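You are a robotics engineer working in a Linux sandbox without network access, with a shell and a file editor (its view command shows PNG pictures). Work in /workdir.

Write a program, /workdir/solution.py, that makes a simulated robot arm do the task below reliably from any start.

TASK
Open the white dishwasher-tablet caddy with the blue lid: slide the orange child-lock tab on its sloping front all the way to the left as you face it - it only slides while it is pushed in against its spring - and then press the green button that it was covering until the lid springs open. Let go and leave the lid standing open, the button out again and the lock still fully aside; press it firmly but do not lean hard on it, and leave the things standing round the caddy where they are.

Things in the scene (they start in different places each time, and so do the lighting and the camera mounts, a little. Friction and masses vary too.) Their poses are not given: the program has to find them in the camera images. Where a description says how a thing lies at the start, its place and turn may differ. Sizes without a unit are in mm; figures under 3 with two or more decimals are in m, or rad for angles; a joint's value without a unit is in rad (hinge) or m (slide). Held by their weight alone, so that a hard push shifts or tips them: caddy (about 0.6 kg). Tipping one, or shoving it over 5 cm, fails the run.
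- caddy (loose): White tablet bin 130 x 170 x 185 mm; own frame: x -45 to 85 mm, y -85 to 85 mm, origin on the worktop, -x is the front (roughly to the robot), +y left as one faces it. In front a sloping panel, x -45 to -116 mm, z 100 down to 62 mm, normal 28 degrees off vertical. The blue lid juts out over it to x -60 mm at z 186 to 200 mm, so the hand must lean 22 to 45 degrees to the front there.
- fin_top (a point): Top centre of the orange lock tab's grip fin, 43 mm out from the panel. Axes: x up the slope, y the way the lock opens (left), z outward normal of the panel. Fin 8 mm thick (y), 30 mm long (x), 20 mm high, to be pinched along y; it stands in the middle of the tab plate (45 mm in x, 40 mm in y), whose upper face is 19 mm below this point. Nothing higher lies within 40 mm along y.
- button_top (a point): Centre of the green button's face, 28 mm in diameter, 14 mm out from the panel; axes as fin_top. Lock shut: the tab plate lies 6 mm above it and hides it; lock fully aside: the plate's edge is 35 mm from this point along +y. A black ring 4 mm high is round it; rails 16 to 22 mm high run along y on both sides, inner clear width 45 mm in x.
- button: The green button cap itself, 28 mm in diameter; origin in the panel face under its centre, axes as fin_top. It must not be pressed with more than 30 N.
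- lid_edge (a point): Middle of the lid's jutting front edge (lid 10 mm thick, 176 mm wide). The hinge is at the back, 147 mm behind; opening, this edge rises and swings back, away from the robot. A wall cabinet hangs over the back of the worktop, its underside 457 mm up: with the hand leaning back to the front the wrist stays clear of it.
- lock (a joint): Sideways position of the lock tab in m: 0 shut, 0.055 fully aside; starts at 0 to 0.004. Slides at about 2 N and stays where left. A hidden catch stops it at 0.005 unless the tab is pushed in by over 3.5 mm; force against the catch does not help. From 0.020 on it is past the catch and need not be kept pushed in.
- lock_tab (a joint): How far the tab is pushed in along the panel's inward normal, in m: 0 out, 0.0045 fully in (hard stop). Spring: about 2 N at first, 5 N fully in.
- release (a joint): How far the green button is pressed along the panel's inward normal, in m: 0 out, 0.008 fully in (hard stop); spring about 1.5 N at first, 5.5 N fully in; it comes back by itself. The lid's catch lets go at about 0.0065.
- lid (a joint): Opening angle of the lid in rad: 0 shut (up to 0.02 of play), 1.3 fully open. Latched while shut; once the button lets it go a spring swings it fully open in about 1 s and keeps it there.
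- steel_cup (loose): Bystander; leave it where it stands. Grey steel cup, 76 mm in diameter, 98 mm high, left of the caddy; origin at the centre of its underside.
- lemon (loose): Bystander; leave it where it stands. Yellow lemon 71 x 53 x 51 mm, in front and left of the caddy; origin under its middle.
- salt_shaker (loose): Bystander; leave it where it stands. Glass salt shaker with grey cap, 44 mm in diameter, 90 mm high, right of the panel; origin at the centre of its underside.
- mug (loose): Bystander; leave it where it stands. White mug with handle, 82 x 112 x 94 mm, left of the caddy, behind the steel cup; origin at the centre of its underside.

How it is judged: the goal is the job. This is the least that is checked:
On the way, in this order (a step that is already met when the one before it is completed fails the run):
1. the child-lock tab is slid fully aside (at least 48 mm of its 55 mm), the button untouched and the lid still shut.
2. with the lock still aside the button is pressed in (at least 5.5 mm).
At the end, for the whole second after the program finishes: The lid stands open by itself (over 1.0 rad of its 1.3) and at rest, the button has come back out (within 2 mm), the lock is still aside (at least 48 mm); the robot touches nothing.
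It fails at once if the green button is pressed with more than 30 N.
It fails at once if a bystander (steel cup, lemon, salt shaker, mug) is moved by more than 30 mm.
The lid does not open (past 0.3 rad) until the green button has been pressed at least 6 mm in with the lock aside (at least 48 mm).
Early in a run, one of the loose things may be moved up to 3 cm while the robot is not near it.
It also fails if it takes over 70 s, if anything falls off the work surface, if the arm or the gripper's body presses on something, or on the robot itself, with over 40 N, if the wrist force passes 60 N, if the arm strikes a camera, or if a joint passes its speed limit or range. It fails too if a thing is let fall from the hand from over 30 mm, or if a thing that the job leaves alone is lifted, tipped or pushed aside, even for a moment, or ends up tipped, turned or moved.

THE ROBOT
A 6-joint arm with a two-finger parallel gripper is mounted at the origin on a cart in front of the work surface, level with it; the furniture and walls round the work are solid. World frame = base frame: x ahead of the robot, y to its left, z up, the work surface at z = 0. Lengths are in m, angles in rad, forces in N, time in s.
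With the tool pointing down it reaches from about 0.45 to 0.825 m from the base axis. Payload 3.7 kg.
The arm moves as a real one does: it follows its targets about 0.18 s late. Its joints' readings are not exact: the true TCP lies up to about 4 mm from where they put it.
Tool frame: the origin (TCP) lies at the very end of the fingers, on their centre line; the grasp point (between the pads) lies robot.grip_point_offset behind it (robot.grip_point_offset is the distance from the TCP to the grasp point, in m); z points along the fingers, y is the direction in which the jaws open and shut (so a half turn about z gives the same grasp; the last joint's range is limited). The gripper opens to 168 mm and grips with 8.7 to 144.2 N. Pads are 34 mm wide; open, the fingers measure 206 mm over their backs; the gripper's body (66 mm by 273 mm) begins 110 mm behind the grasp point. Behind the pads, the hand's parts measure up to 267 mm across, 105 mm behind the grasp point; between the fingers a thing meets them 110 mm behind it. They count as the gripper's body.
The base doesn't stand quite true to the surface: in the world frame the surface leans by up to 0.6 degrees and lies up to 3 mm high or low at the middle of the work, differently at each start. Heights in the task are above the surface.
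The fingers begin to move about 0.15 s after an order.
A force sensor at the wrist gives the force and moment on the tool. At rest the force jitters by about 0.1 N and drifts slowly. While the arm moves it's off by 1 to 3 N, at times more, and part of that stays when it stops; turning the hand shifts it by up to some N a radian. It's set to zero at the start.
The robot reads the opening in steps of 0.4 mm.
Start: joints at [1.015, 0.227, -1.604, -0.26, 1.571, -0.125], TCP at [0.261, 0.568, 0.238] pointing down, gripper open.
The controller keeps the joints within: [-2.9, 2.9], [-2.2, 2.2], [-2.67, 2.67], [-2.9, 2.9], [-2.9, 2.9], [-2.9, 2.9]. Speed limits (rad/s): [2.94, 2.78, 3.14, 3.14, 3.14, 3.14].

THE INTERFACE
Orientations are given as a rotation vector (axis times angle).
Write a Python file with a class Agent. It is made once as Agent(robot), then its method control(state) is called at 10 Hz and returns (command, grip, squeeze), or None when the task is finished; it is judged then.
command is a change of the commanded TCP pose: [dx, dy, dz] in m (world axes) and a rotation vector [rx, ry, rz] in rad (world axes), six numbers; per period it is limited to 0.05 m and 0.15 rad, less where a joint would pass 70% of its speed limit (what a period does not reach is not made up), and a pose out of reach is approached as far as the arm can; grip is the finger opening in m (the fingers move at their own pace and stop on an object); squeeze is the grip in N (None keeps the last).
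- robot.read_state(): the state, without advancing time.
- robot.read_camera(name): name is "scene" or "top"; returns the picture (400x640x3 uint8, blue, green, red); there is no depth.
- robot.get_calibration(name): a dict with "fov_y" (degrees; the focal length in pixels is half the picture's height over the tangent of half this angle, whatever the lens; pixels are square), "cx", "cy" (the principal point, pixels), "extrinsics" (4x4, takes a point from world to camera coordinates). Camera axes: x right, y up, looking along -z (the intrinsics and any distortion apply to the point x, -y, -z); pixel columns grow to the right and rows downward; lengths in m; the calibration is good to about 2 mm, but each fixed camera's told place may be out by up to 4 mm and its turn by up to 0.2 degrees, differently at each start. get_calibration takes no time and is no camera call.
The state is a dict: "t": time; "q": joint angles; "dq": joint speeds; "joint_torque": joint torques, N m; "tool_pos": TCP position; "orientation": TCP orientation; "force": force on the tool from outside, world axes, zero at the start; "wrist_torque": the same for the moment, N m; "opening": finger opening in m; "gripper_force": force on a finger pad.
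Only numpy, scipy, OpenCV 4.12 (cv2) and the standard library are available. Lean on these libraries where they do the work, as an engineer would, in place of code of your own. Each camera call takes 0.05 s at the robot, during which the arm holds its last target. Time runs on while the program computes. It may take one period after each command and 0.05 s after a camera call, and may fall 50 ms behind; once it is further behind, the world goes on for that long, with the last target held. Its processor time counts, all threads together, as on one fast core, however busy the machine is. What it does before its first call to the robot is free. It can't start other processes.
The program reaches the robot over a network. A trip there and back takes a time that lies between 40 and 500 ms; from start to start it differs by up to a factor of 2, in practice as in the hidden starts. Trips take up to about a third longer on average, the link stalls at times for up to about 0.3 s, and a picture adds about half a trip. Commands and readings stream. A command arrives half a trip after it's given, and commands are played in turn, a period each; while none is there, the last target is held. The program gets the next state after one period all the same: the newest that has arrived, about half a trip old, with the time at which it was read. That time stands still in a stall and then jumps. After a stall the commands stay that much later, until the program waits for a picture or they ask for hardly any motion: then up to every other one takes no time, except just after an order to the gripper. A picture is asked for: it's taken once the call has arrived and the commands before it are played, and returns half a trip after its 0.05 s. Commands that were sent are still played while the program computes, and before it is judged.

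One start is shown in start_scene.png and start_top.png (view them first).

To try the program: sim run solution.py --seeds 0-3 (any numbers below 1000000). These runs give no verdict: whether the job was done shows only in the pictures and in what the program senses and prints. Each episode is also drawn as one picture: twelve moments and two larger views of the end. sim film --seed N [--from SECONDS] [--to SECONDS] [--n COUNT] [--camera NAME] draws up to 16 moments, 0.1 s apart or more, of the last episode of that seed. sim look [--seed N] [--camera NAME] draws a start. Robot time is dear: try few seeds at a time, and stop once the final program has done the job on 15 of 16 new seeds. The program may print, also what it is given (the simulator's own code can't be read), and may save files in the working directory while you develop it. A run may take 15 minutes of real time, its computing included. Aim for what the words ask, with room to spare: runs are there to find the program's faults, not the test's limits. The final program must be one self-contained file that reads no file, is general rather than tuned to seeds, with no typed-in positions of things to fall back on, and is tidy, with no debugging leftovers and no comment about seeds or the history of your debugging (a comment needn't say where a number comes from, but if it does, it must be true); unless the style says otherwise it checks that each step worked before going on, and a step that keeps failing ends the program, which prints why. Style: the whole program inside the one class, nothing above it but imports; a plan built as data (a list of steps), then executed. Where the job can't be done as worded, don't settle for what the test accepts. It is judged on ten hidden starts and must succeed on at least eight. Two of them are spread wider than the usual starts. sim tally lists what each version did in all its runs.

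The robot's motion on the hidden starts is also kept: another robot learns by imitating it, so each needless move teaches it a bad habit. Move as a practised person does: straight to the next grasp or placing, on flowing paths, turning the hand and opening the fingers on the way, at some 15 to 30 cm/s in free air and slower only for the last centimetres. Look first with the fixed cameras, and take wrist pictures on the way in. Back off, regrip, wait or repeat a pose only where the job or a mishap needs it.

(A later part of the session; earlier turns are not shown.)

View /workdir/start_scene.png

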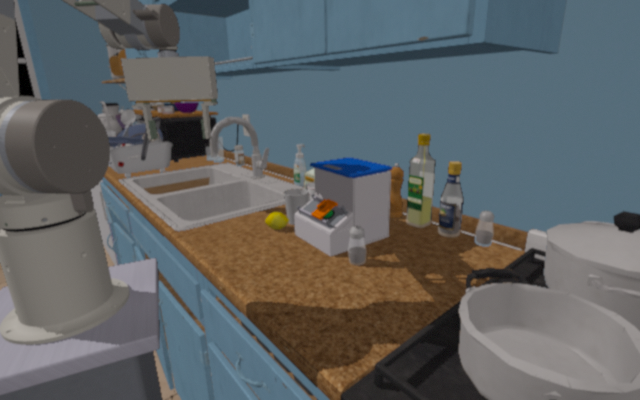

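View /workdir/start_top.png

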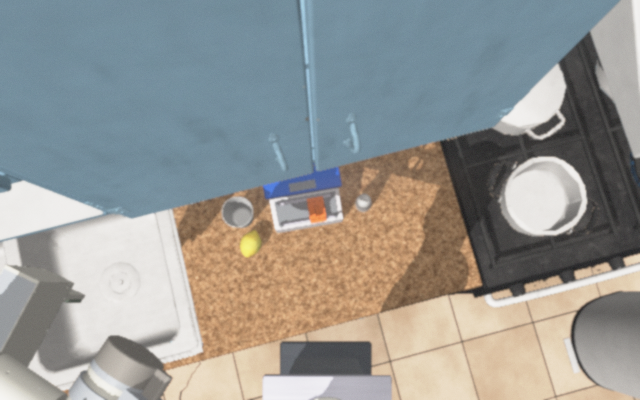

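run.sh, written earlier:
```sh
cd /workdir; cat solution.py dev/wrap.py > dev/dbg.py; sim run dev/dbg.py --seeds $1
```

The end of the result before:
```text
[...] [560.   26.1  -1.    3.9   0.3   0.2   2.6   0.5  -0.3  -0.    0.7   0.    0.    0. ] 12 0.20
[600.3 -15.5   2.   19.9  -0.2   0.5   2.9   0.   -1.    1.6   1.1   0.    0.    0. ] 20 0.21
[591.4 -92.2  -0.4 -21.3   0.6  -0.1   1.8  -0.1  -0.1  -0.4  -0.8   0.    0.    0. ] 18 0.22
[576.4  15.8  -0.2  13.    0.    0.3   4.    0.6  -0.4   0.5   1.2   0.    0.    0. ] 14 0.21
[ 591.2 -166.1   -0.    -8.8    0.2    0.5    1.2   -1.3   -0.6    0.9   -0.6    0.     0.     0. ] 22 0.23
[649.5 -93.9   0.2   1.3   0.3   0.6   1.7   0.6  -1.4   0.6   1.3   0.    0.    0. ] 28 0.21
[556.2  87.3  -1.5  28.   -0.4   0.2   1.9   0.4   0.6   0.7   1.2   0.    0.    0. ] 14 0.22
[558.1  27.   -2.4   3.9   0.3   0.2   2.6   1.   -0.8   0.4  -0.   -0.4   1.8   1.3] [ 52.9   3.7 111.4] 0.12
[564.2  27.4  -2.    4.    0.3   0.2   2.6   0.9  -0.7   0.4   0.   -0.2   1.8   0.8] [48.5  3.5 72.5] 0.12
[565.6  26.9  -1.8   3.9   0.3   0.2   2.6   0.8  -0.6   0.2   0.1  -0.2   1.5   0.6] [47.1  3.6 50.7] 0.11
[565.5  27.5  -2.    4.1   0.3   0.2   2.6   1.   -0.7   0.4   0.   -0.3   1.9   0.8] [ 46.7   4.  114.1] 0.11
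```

```bash
cd /workdir; cat > dev/show.py <<'E'
import pickle,numpy as np,sys
np.set_printoptions(suppress=True,linewidth=200,precision=1,floatmode='fixed')
log,pics,fits,cal=pickle.load(open('data/r%03d.pkl'%int(sys.argv[1]),'rb'))
for tag,st,c,p,f,m,lean,po,g in log:
    if any(tag.startswith(k) for k in sys.argv[2:]):
        print('%-5.5s %5.2f'%(tag,st['t']),c*1e3,p*1e3,f,'%.1f %.0f'%(st['opening']*1e3,st['gripper_force']))
print(np.array(po)*1e3)
E
sh dev/run.sh 5; python3 dev/show.py 0 aim pinch push slide move press let
```

```text
seed 5: ran (21.07 s, 0.27 s of it while the program computed)
  peaks (forces smoothed over 0.04 s; joint_speed as a share of its limit): {'wrist_N': 16.78, 'joint_speed': 0.31}
  printed:
    0.7 560.0 26.2 -1.0 3.9 0.3 0.2 2.7 0.6 -0.3 0.0 0.7 0.0 0.0 0.0 {'lid': 239, 'tab': 77} 0.06s
    4.5 557.6 27.1 -1.1 3.9 0.3 0.3 2.7 1.3 -0.4 0.4 -0.2 -0.4 1.9 0.9 {'lid': 223, 'tab': 44, 'hand': 166} 0.08s
    12.3 558.0 27.1 -1.1 4.1 0.3 0.3 55.3 1.3 -0.4 0.3 -0.2 -0.4 1.8 0.9 {'lid': 77, 'tab': 10} 0.04s
    cover 1.3 1.0
    cover 0.0 0.0
    The lid stands open and the lock is aside.
    log 0 lean 12 q3 -2.606
seed 5 drawn, picture: /workdir/pics/film_15_5.png
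1 run
aim    3.61 [ 0.0  2.7 72.0] [ 13.8  10.9 101.1] [ 0.2 -0.8 -0.1] 28.0 0
aim    3.68 [ 0.0  2.7 72.0] [ 9.1  6.4 91.4] [ 0.7 -0.5 -1.6] 28.0 0
aim    3.79 [ 0.0  2.7 72.0] [ 4.1  3.5 81.3] [ 0.9 -1.8 -1.6] 28.0 0
pinch  3.90 [ 1.4  3.4 70.0] [ 2.9  3.8 75.4] [-0.2 -0.1 -1.9] 28.0 0
pinch  4.68 [ 0.4  2.9 64.6] [ 2.6  4.0 72.4] [ 1.0 -0.5  0.1] 28.0 0
pinch  4.78 [ 0.1  2.8 57.1] [ 2.6  4.1 72.3] [ 1.1 -0.7  0.1] 28.0 0
pinch  4.88 [ 0.0  2.7 48.9] [ 2.8  4.0 72.1] [ 0.5 -0.1  0.3] 28.0 0
pinch  4.98 [ 0.0  2.7 41.3] [ 3.0  3.7 70.5] [ 0.5 -0.3  0.9] 28.0 0
pinch  5.08 [ 0.0  2.7 35.8] [ 2.6  3.3 66.5] [0.7 0.9 0.5] 28.0 0
pinch  5.17 [-0.0  2.7 33.7] [ 1.2  3.1 60.4] [ 1.4 -0.8  0.1] 28.0 0
pinch  5.26 [-0.0  2.7 33.7] [ 0.4  3.1 53.9] [ 1.4 -0.5 -0.4] 28.0 0
pinch  5.38 [-0.0  2.7 33.7] [-0.8  3.5 45.1] [ 0.7  0.1 -1.1] 28.0 0
pinch  5.47 [-0.0  2.7 33.7] [-2.2  3.8 39.0] [ 0.5 -0.7 -1.7] 28.0 0
pinch  5.58 [-0.0  2.7 33.7] [-2.6  4.0 34.7] [ 0.9 -0.6 -1.7] 28.0 0
pinch  5.68 [-0.0  2.7 33.7] [-1.2  3.6 33.8] [ 0.8 -0.9 -0.7] 23.6 0
pinch  5.78 [-0.0  2.7 33.7] [ 0.4  3.3 34.3] [ 1.2 -0.7  0.3] 9.7 0
push   5.88 [-0.0  2.7 33.7] [ 0.5  3.2 34.4] [-1.2 -0.3 -2.1] 7.9 25
push   5.97 [-0.0  2.7 33.7] [ 0.6  3.2 34.4] [-1.5 -0.4 -3.4] 7.9 25
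push   6.07 [-0.0  2.7 33.7] [ 0.6  3.1 34.3] [-1.0 -0.5 -1.2] 7.9 25
push   6.17 [-0.0  2.7 33.7] [ 0.7  3.1 34.3] [-0.9 -0.4 -0.3] 7.9 25
push   6.28 [-0.0  2.7 33.7] [ 0.8  3.1 34.2] [-0.8 -0.1  0.6] 7.9 25
push   6.37 [-0.0  2.7 33.7] [ 0.8  3.0 34.2] [-0.6 -0.1  0.9] 7.9 25
push   6.48 [ 0.0  2.7 33.6] [ 0.8  3.0 34.2] [-0.5 -0.1  1.5] 7.9 25
push   6.58 [-0.0  2.7 33.2] [ 0.8  3.0 34.2] [-0.3 -0.1  1.6] 7.9 25
push   6.68 [-0.0  2.7 32.7] [ 0.8  3.0 34.2] [-0.4 -0.1  1.5] 7.9 25
push   6.78 [-0.0  2.7 32.1] [ 0.8  3.0 34.1] [-0.4 -0.1  1.6] 7.9 25
push   6.88 [-0.0  2.7 31.4] [ 0.8  3.0 34.1] [-0.3 -0.1  1.5] 7.9 25
push   6.98 [-0.0  2.7 30.7] [ 0.8  3.0 33.8] [-0.3 -0.2  1.6] 7.9 25
push   7.07 [-0.0  2.7 29.9] [ 0.8  3.0 33.5] [-0.1 -0.1  2.0] 7.9 25
push   7.18 [-0.0  2.7 29.2] [ 0.8  3.0 32.9] [ 0.1 -0.2  2.7] 7.9 25
push   7.28 [ 0.0  2.7 28.6] [ 0.8  3.0 32.2] [ 0.5 -0.7  3.1] 7.9 25
push   7.38 [-0.0  2.7 28.1] [ 0.8  3.0 31.6] [ 1.2 -0.4  3.4] 7.9 25
push   7.48 [-0.0  2.7 27.8] [ 0.7  3.1 30.8] [ 1.6 -0.1  4.0] 7.9 25
push   7.58 [-0.0  2.7 27.7] [ 0.7  3.1 30.1] [ 1.7 -0.4  4.4] 7.9 25
push   7.67 [-0.0  2.7 27.7] [ 0.8  3.0 29.6] [ 0.6  0.5 11.1] 7.9 25
push   7.78 [-0.0  2.7 27.7] [ 1.4  2.9 29.2] [ 2.1  0.1 13.3] 7.9 25
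push   7.88 [-0.0  2.7 27.7] [ 1.8  2.8 28.9] [ 2.5 -0.2 15.1] 7.9 25
push   7.94 [-0.0  2.7 27.7] [ 1.9  2.7 28.8] [ 2.9  0.1 16.0] 7.9 25
push   8.08 [-0.0  2.7 27.7] [ 2.1  2.7 28.7] [ 2.8 -0.0 16.4] 7.9 25
push   8.18 [-0.0  2.7 27.7] [ 2.1  2.7 28.7] [ 2.7 -0.0 16.3] 7.9 25
push   8.27 [-0.0  2.7 27.7] [ 2.1  2.7 28.7] [ 2.7  0.2 16.2] 7.9 25
push   8.38 [-0.0  2.7 27.7] [ 2.1  2.7 28.7] [ 2.8  0.4 16.2] 7.9 25
slide  8.48 [-0.0  3.8 27.7] [ 2.1  2.7 28.7] [ 2.7  0.2 16.3] 7.9 25
slide  8.58 [ 0.0  6.6 27.7] [ 2.1  2.7 28.7] [ 2.9  0.2 16.2] 7.9 25
slide  8.68 [ 0.0 11.0 27.7] [ 2.1  2.7 28.7] [ 2.9  0.2 16.3] 7.9 25
slide  8.78 [-0.0 16.4 27.7] [ 2.1  2.7 28.7] [ 2.9 -0.2 16.2] 7.9 25
slide  8.88 [-0.0 22.6 27.8] [ 2.1  2.9 28.7] [ 3.1 -2.4 14.1] 7.9 25
slide  8.97 [ 0.0 29.2 28.0] [ 2.2  4.3 28.7] [ 2.4 -2.8 12.2] 7.9 25
slide  9.07 [-0.0 35.7 28.4] [ 2.5  7.3 28.7] [ 2.3 -2.6  9.7] 7.9 25
slide  9.17 [-0.0 41.9 29.0] [ 2.5 11.7 28.6] [ 2.9 -2.3 13.3] 7.9 25
slide  9.27 [ 0.0 47.3 29.6] [ 2.6 17.3 28.5] [ 3.2 -2.3 14.2] 7.9 25
slide  9.28 [-0.0 51.6 30.1] [ 2.6 18.3 28.5] [ 2.5 -2.6 14.1] 7.9 25
slide  9.48 [ 0.0 54.5 30.5] [ 2.5 31.3 28.8] [ 4.2 -2.4  4.9] 7.9 25
slide  9.54 [ 0.0 55.5 30.7] [ 2.5 35.0 29.1] [ 3.6 -2.2  4.0] 7.9 25
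slide  9.68 [ 0.0 55.5 30.7] [ 2.5 42.3 29.7] [ 4.1 -2.6  4.7] 7.9 25
slide  9.78 [ 0.0 55.5 30.7] [ 2.5 47.0 30.2] [ 4.3 -3.0  3.6] 7.9 25
slide  9.88 [ 0.0 55.5 30.7] [ 2.5 50.8 30.7] [ 4.0 -1.7  3.6] 7.9 25
slide  9.98 [ 0.0 55.5 30.7] [ 2.3 53.8 31.1] [ 4.9 -1.9  3.1] 7.9 25
slide 10.08 [ 0.0 55.5 30.7] [ 2.1 55.0 31.3] [ 5.0 -2.2  3.1] 7.9 25
slide 10.18 [ 0.0 55.5 30.7] [ 2.1 55.3 31.3] [ 5.2 -2.2  2.9] 7.9 25
slide 10.25 [ 0.0 55.5 30.7] [ 2.1 55.3 31.3] [ 5.2 -2.2  2.7] 7.9 25
slide 10.38 [ 0.0 55.5 30.7] [ 2.1 55.3 31.3] [ 5.2 -2.1  2.8] 7.9 25
move  10.47 [ 0.0 55.5 30.7] [ 2.1 55.3 31.3] [ 5.1 -2.1  2.8] 7.9 25
move  10.57 [ 0.0 55.5 30.7] [ 2.1 55.3 31.3] [ 5.1 -2.1  2.7] 7.9 25
move  10.68 [ 0.0 55.5 30.7] [ 2.1 55.3 31.3] [ 5.1 -2.1  2.7] 7.9 25
move  10.77 [-0.0 55.5 33.5] [ 2.1 55.3 31.3] [ 5.2 -2.1  2.8] 7.9 25
move  10.88 [-0.0 55.4 41.0] [ 1.8 55.4 31.2] [ 0.6 -0.3 -0.4] 9.0 0
move  10.98 [-0.1 54.2 51.8] [ 0.3 55.7 30.8] [ 0.6 -0.3 -0.2] 20.9 0
move  11.08 [-0.4 46.0 60.9] [ 0.0 55.7 30.7] [ 1.3 -0.4 -0.5] 27.3 0
move  11.18 [-0.8 32.5 61.8] [-0.6 55.9 31.5] [ 0.9 -0.5 -1.6] 28.0 0
move  11.26 [-1.1 19.8 59.8] [-1.4 56.2 33.8] [ 0.2  0.1 -1.4] 28.0 0
move  11.38 [-1.3  9.3 56.8] [-1.3 55.9 42.7] [ 0.4  0.9 -1.1] 28.0 0
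move  11.48 [-1.4  2.5 53.8] [ 0.4 52.6 52.7] [0.0 1.6 0.4] 28.0 0
move  11.57 [-1.4 -0.0 52.4] [ 2.9 44.9 60.2] [1.4 0.9 1.3] 28.0 0
move  11.67 [-1.4 -0.0 52.4] [ 3.2 33.8 62.4] [2.0 0.2 1.8] 27.7 0
move  11.77 [-1.4 -0.0 52.4] [ 0.3 21.3 60.0] [-0.1 -1.4  0.2] 17.2 0
move  11.88 [-1.4 -0.0 52.4] [-3.0 10.0 55.5] [ 0.7 -2.3 -0.2] 2.6 0
press 11.97 [-1.9  0.3 50.3] [-4.3  4.8 53.0] [ 0.9 -1.0 -0.4] 0.4 0
press 12.43 [-1.8  0.2 44.7] [-1.7  1.2 52.7] [ 0.5 -0.5 -0.3] 0.4 0
press 12.53 [-1.7  0.2 37.5] [-1.5  1.0 52.8] [ 0.5 -0.6 -0.4] 0.4 0
press 12.62 [-1.6  0.1 30.2] [-0.8  0.7 53.0] [ 0.8 -0.8  0.5] 0.4 0
press 12.72 [-1.5  0.0 24.7] [ 0.1  0.3 51.7] [ 1.0 -0.3  0.7] 0.4 0
press 12.83 [-1.4 -0.0 22.4] [ 0.3 -0.0 47.0] [ 1.2 -0.5  0.2] 0.4 0
press 12.93 [-1.4 -0.0 22.4] [-0.5  0.2 40.6] [ 1.0 -0.8 -0.3] 0.4 0
press 13.03 [-1.4 -0.0 22.4] [-1.5  0.5 32.7] [-0.0 -0.8 -0.2] 0.4 0
press 13.13 [-1.4 -0.0 22.4] [-2.5  0.7 26.5] [ 0.0 -0.1 -1.5] 0.4 0
press 13.22 [-1.4 -0.0 22.4] [-2.9  0.7 23.5] [ 0.2 -0.7 -1.4] 0.4 0
press 13.32 [-1.4 -0.0 22.4] [-1.8  0.5 22.8] [ 0.8 -0.4 -1.1] 0.4 0
press 13.43 [-1.4 -0.0 22.4] [-0.6  0.3 23.3] [ 0.7 -0.7 -0.1] 0.4 0
press 13.53 [-1.4  0.0 22.0] [-0.3  0.3 23.4] [ 0.3 -0.7 -0.5] 0.4 0
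press 13.63 [-1.4  0.0 21.6] [-0.2  0.3 23.4] [ 0.2 -0.7 -0.5] 0.4 0
press 13.72 [-1.4 -0.0 21.2] [-0.4  0.3 23.2] [ 0.3 -0.7 -0.6] 0.4 0
press 13.83 [-1.4  0.0 20.8] [-0.7  0.3 22.9] [ 0.6 -0.5 -0.5] 0.4 0
press 13.93 [-1.4  0.0 20.4] [-0.8  0.3 22.7] [ 0.7 -0.4 -0.2] 0.4 0
press 14.03 [-1.4  0.0 20.0] [-0.9  0.4 22.2] [ 0.7 -0.6 -0.1] 0.4 0
press 14.13 [-1.4  0.0 19.6] [-1.0  0.4 21.7] [ 0.5 -0.4 -0.2] 0.4 0
press 14.22 [-1.4  0.0 19.2] [-1.0  0.4 21.3] [ 0.8 -0.2  0.0] 0.4 0
press 14.33 [-1.4 -0.0 18.8] [-1.0  0.4 20.9] [ 0.9 -0.4 -0.2] 0.4 0
press 14.43 [-1.4  0.0 18.4] [-1.0  0.4 20.5] [ 0.6 -0.6 -0.5] 0.4 0
press 14.52 [-1.4  0.0 18.0] [-1.0  0.4 20.2] [ 0.5 -0.2 -0.1] 0.4 0
press 14.63 [-1.4  0.0 17.6] [-0.9  0.4 19.7] [ 0.8 -0.4 -0.2] 0.4 0
press 14.72 [-1.4  0.0 17.2] [-0.9  0.4 19.4] [ 0.6 -0.4  0.0] 0.4 0
press 14.82 [-1.4  0.0 16.8] [-0.9  0.4 19.0] [ 0.4 -0.8  0.1] 0.4 0
press 14.93 [-1.4 -0.0 16.4] [-0.9  0.4 18.5] [ 0.5 -0.6  0.4] 0.4 0
press 15.03 [-1.4  0.0 16.0] [-1.0  0.4 18.1] [ 0.5 -0.1  0.3] 0.4 0
press 15.11 [-1.4  0.0 15.6] [-0.9  0.4 17.9] [ 0.2 -0.4  0.2] 0.4 0
press 15.22 [-1.4  0.0 15.2] [-0.9  0.4 17.4] [ 0.2 -0.5  0.5] 0.4 0
press 15.26 [-1.4 -0.0 14.8] [-0.9  0.4 17.3] [ 0.1 -0.3  0.3] 0.4 0
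press 15.43 [-1.4  0.0 14.4] [-1.0  0.4 16.6] [ 0.7 -0.3 -0.3] 0.4 0
press 15.52 [-1.4 -0.0 14.0] [-1.0  0.4 16.2] [ 0.1 -0.5 -0.2] 0.4 0
press 15.63 [-1.4  0.0 13.6] [-1.0  0.4 15.9] [ 0.3 -0.5 -0.3] 0.4 0
press 15.72 [-1.4  0.0 13.2] [-0.9  0.3 15.6] [ 0.1 -0.4  1.1] 0.4 1
press 15.82 [-1.4  0.0 12.8] [-0.9  0.3 15.2] [ 0.0 -0.4  2.0] 0.4 1
press 15.93 [-1.4 -0.0 12.4] [-0.9  0.3 14.8] [-0.5 -0.1  2.9] 0.4 1
press 16.03 [-1.4  0.0 12.0] [-0.9  0.3 14.4] [-0.3 -0.0  3.0] 0.4 1
press 16.13 [-1.4 -0.0 11.6] [-0.9  0.3 14.0] [-0.2 -0.4  3.2] 0.4 1
press 16.23 [-1.4  0.0 11.2] [-0.9  0.3 13.6] [-0.1 -0.6  3.2] 0.4 2
press 16.33 [-1.4  0.0 10.8] [-0.9  0.3 13.2] [ 0.0 -0.6  3.2] 0.4 2
press 16.42 [-1.4  0.0 10.4] [-0.9  0.3 12.8] [ 0.0 -0.8  3.4] 0.4 2
press 16.52 [-1.4 -0.0 10.0] [-0.9  0.3 12.4] [ 0.4 -0.7  3.7] 0.4 2
press 16.63 [-1.4  0.0  9.6] [-0.9  0.3 12.0] [ 0.2 -0.3  4.1] 0.4 2
press 16.72 [-1.4 -0.0  9.2] [-0.9  0.3 11.6] [ 0.3 -0.3  4.1] 0.4 2
press 16.81 [-1.4  0.0  8.8] [-0.9  0.3 11.3] [ 0.1 -0.9  5.2] 0.4 2
press 16.93 [-1.4 -0.0  8.4] [-0.9  0.3 10.8] [ 0.5 -0.6  5.2] 0.4 2
press 17.02 [-1.4  0.0  8.0] [-0.9  0.3 10.4] [ 0.3 -0.6  5.5] 0.4 2
press 17.13 [-1.4 -0.0  7.6] [-0.9  0.3 10.0] [ 0.2 -0.8  5.6] 0.4 2
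press 17.22 [-1.4 -0.0  7.6] [-0.9  0.3  9.6] [ 0.5 -0.5  5.2] 0.4 2
press 17.32 [-1.4 -0.0  7.6] [-0.9  0.3  9.2] [ 0.4 -0.4  5.6] 0.4 3
press 17.43 [-1.4 -0.0  7.6] [-0.9  0.3  8.8] [ 0.8 -0.5  4.6] 0.4 2
press 17.52 [-1.4 -0.0  7.6] [-0.9  0.4  8.4] [ 0.8 -0.7  4.4] 0.4 2
press 17.62 [-1.4 -0.0  7.6] [-0.9  0.4  8.1] [ 0.9 -0.8  4.5] 0.4 2
press 17.73 [-1.4 -0.0  7.6] [-0.9  0.4  8.0] [ 0.8 -0.7  4.6] 0.4 2
let t 17.82 [-1.4 -0.0  9.8] [-0.9  0.3  8.0] [ 0.4 -0.6  4.7] 0.4 2
let t 17.92 [-1.4  0.0 15.7] [-0.9  0.3  8.0] [ 0.5 -0.7  4.5] 0.4 2
let t 18.02 [-1.4 -0.0 24.3] [-0.9  0.3  8.0] [ 0.5 -0.6  4.5] 0.4 2
let t 18.12 [-1.4 -0.0 34.5] [-0.9  0.3  8.0] [ 0.4 -0.6  4.4] 0.4 2
let t 18.23 [-1.4  0.0 45.2] [-1.0  0.4  8.4] [ 2.0 -1.8  3.9] 0.4 2
let t 18.32 [-1.4 -0.0 55.3] [-1.1  0.5 10.9] [ 3.4 -2.4  2.4] 0.4 2
let t 18.39 [-1.4 -0.0 63.9] [-1.3  0.6 14.5] [ 3.3 -0.6  1.3] 0.4 1
let t 18.53 [-1.4  0.0 69.8] [-1.7  0.7 25.8] [ 0.8 -1.1 -1.9] 0.4 0
let t 18.59 [-1.4 -0.0 72.0] [-1.3  0.6 31.6] [ 1.3 -0.4 -1.5] 0.4 0
let t 18.73 [-1.4 -0.0 72.0] [-0.4  0.4 45.6] [ 0.8 -0.9 -0.2] 0.4 0
let t 18.82 [-1.4 -0.0 72.0] [ 0.3  0.3 55.7] [ 1.1 -0.0  0.4] 0.4 0
let t 18.93 [-1.4 -0.0 72.0] [ 0.9  0.2 64.8] [ 0.5 -0.0  0.3] 0.4 0
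let t 19.02 [-1.4 -0.0 72.0] [ 1.0  0.2 70.0] [ 0.5 -0.4  0.6] 0.4 0
let t 19.12 [-1.4 -0.0 72.0] [ 0.4  0.3 72.0] [ 0.6 -0.5  0.0] 0.4 0
let t 19.22 [-1.4 -0.0 72.0] [-1.2  0.5 71.8] [ 0.7 -0.3 -0.6] 0.4 0
let t 19.33 [-1.4 -0.0 72.0] [-2.1  0.6 71.4] [ 0.7 -0.5 -0.3] 0.4 0
[-1.4  4.4]
```

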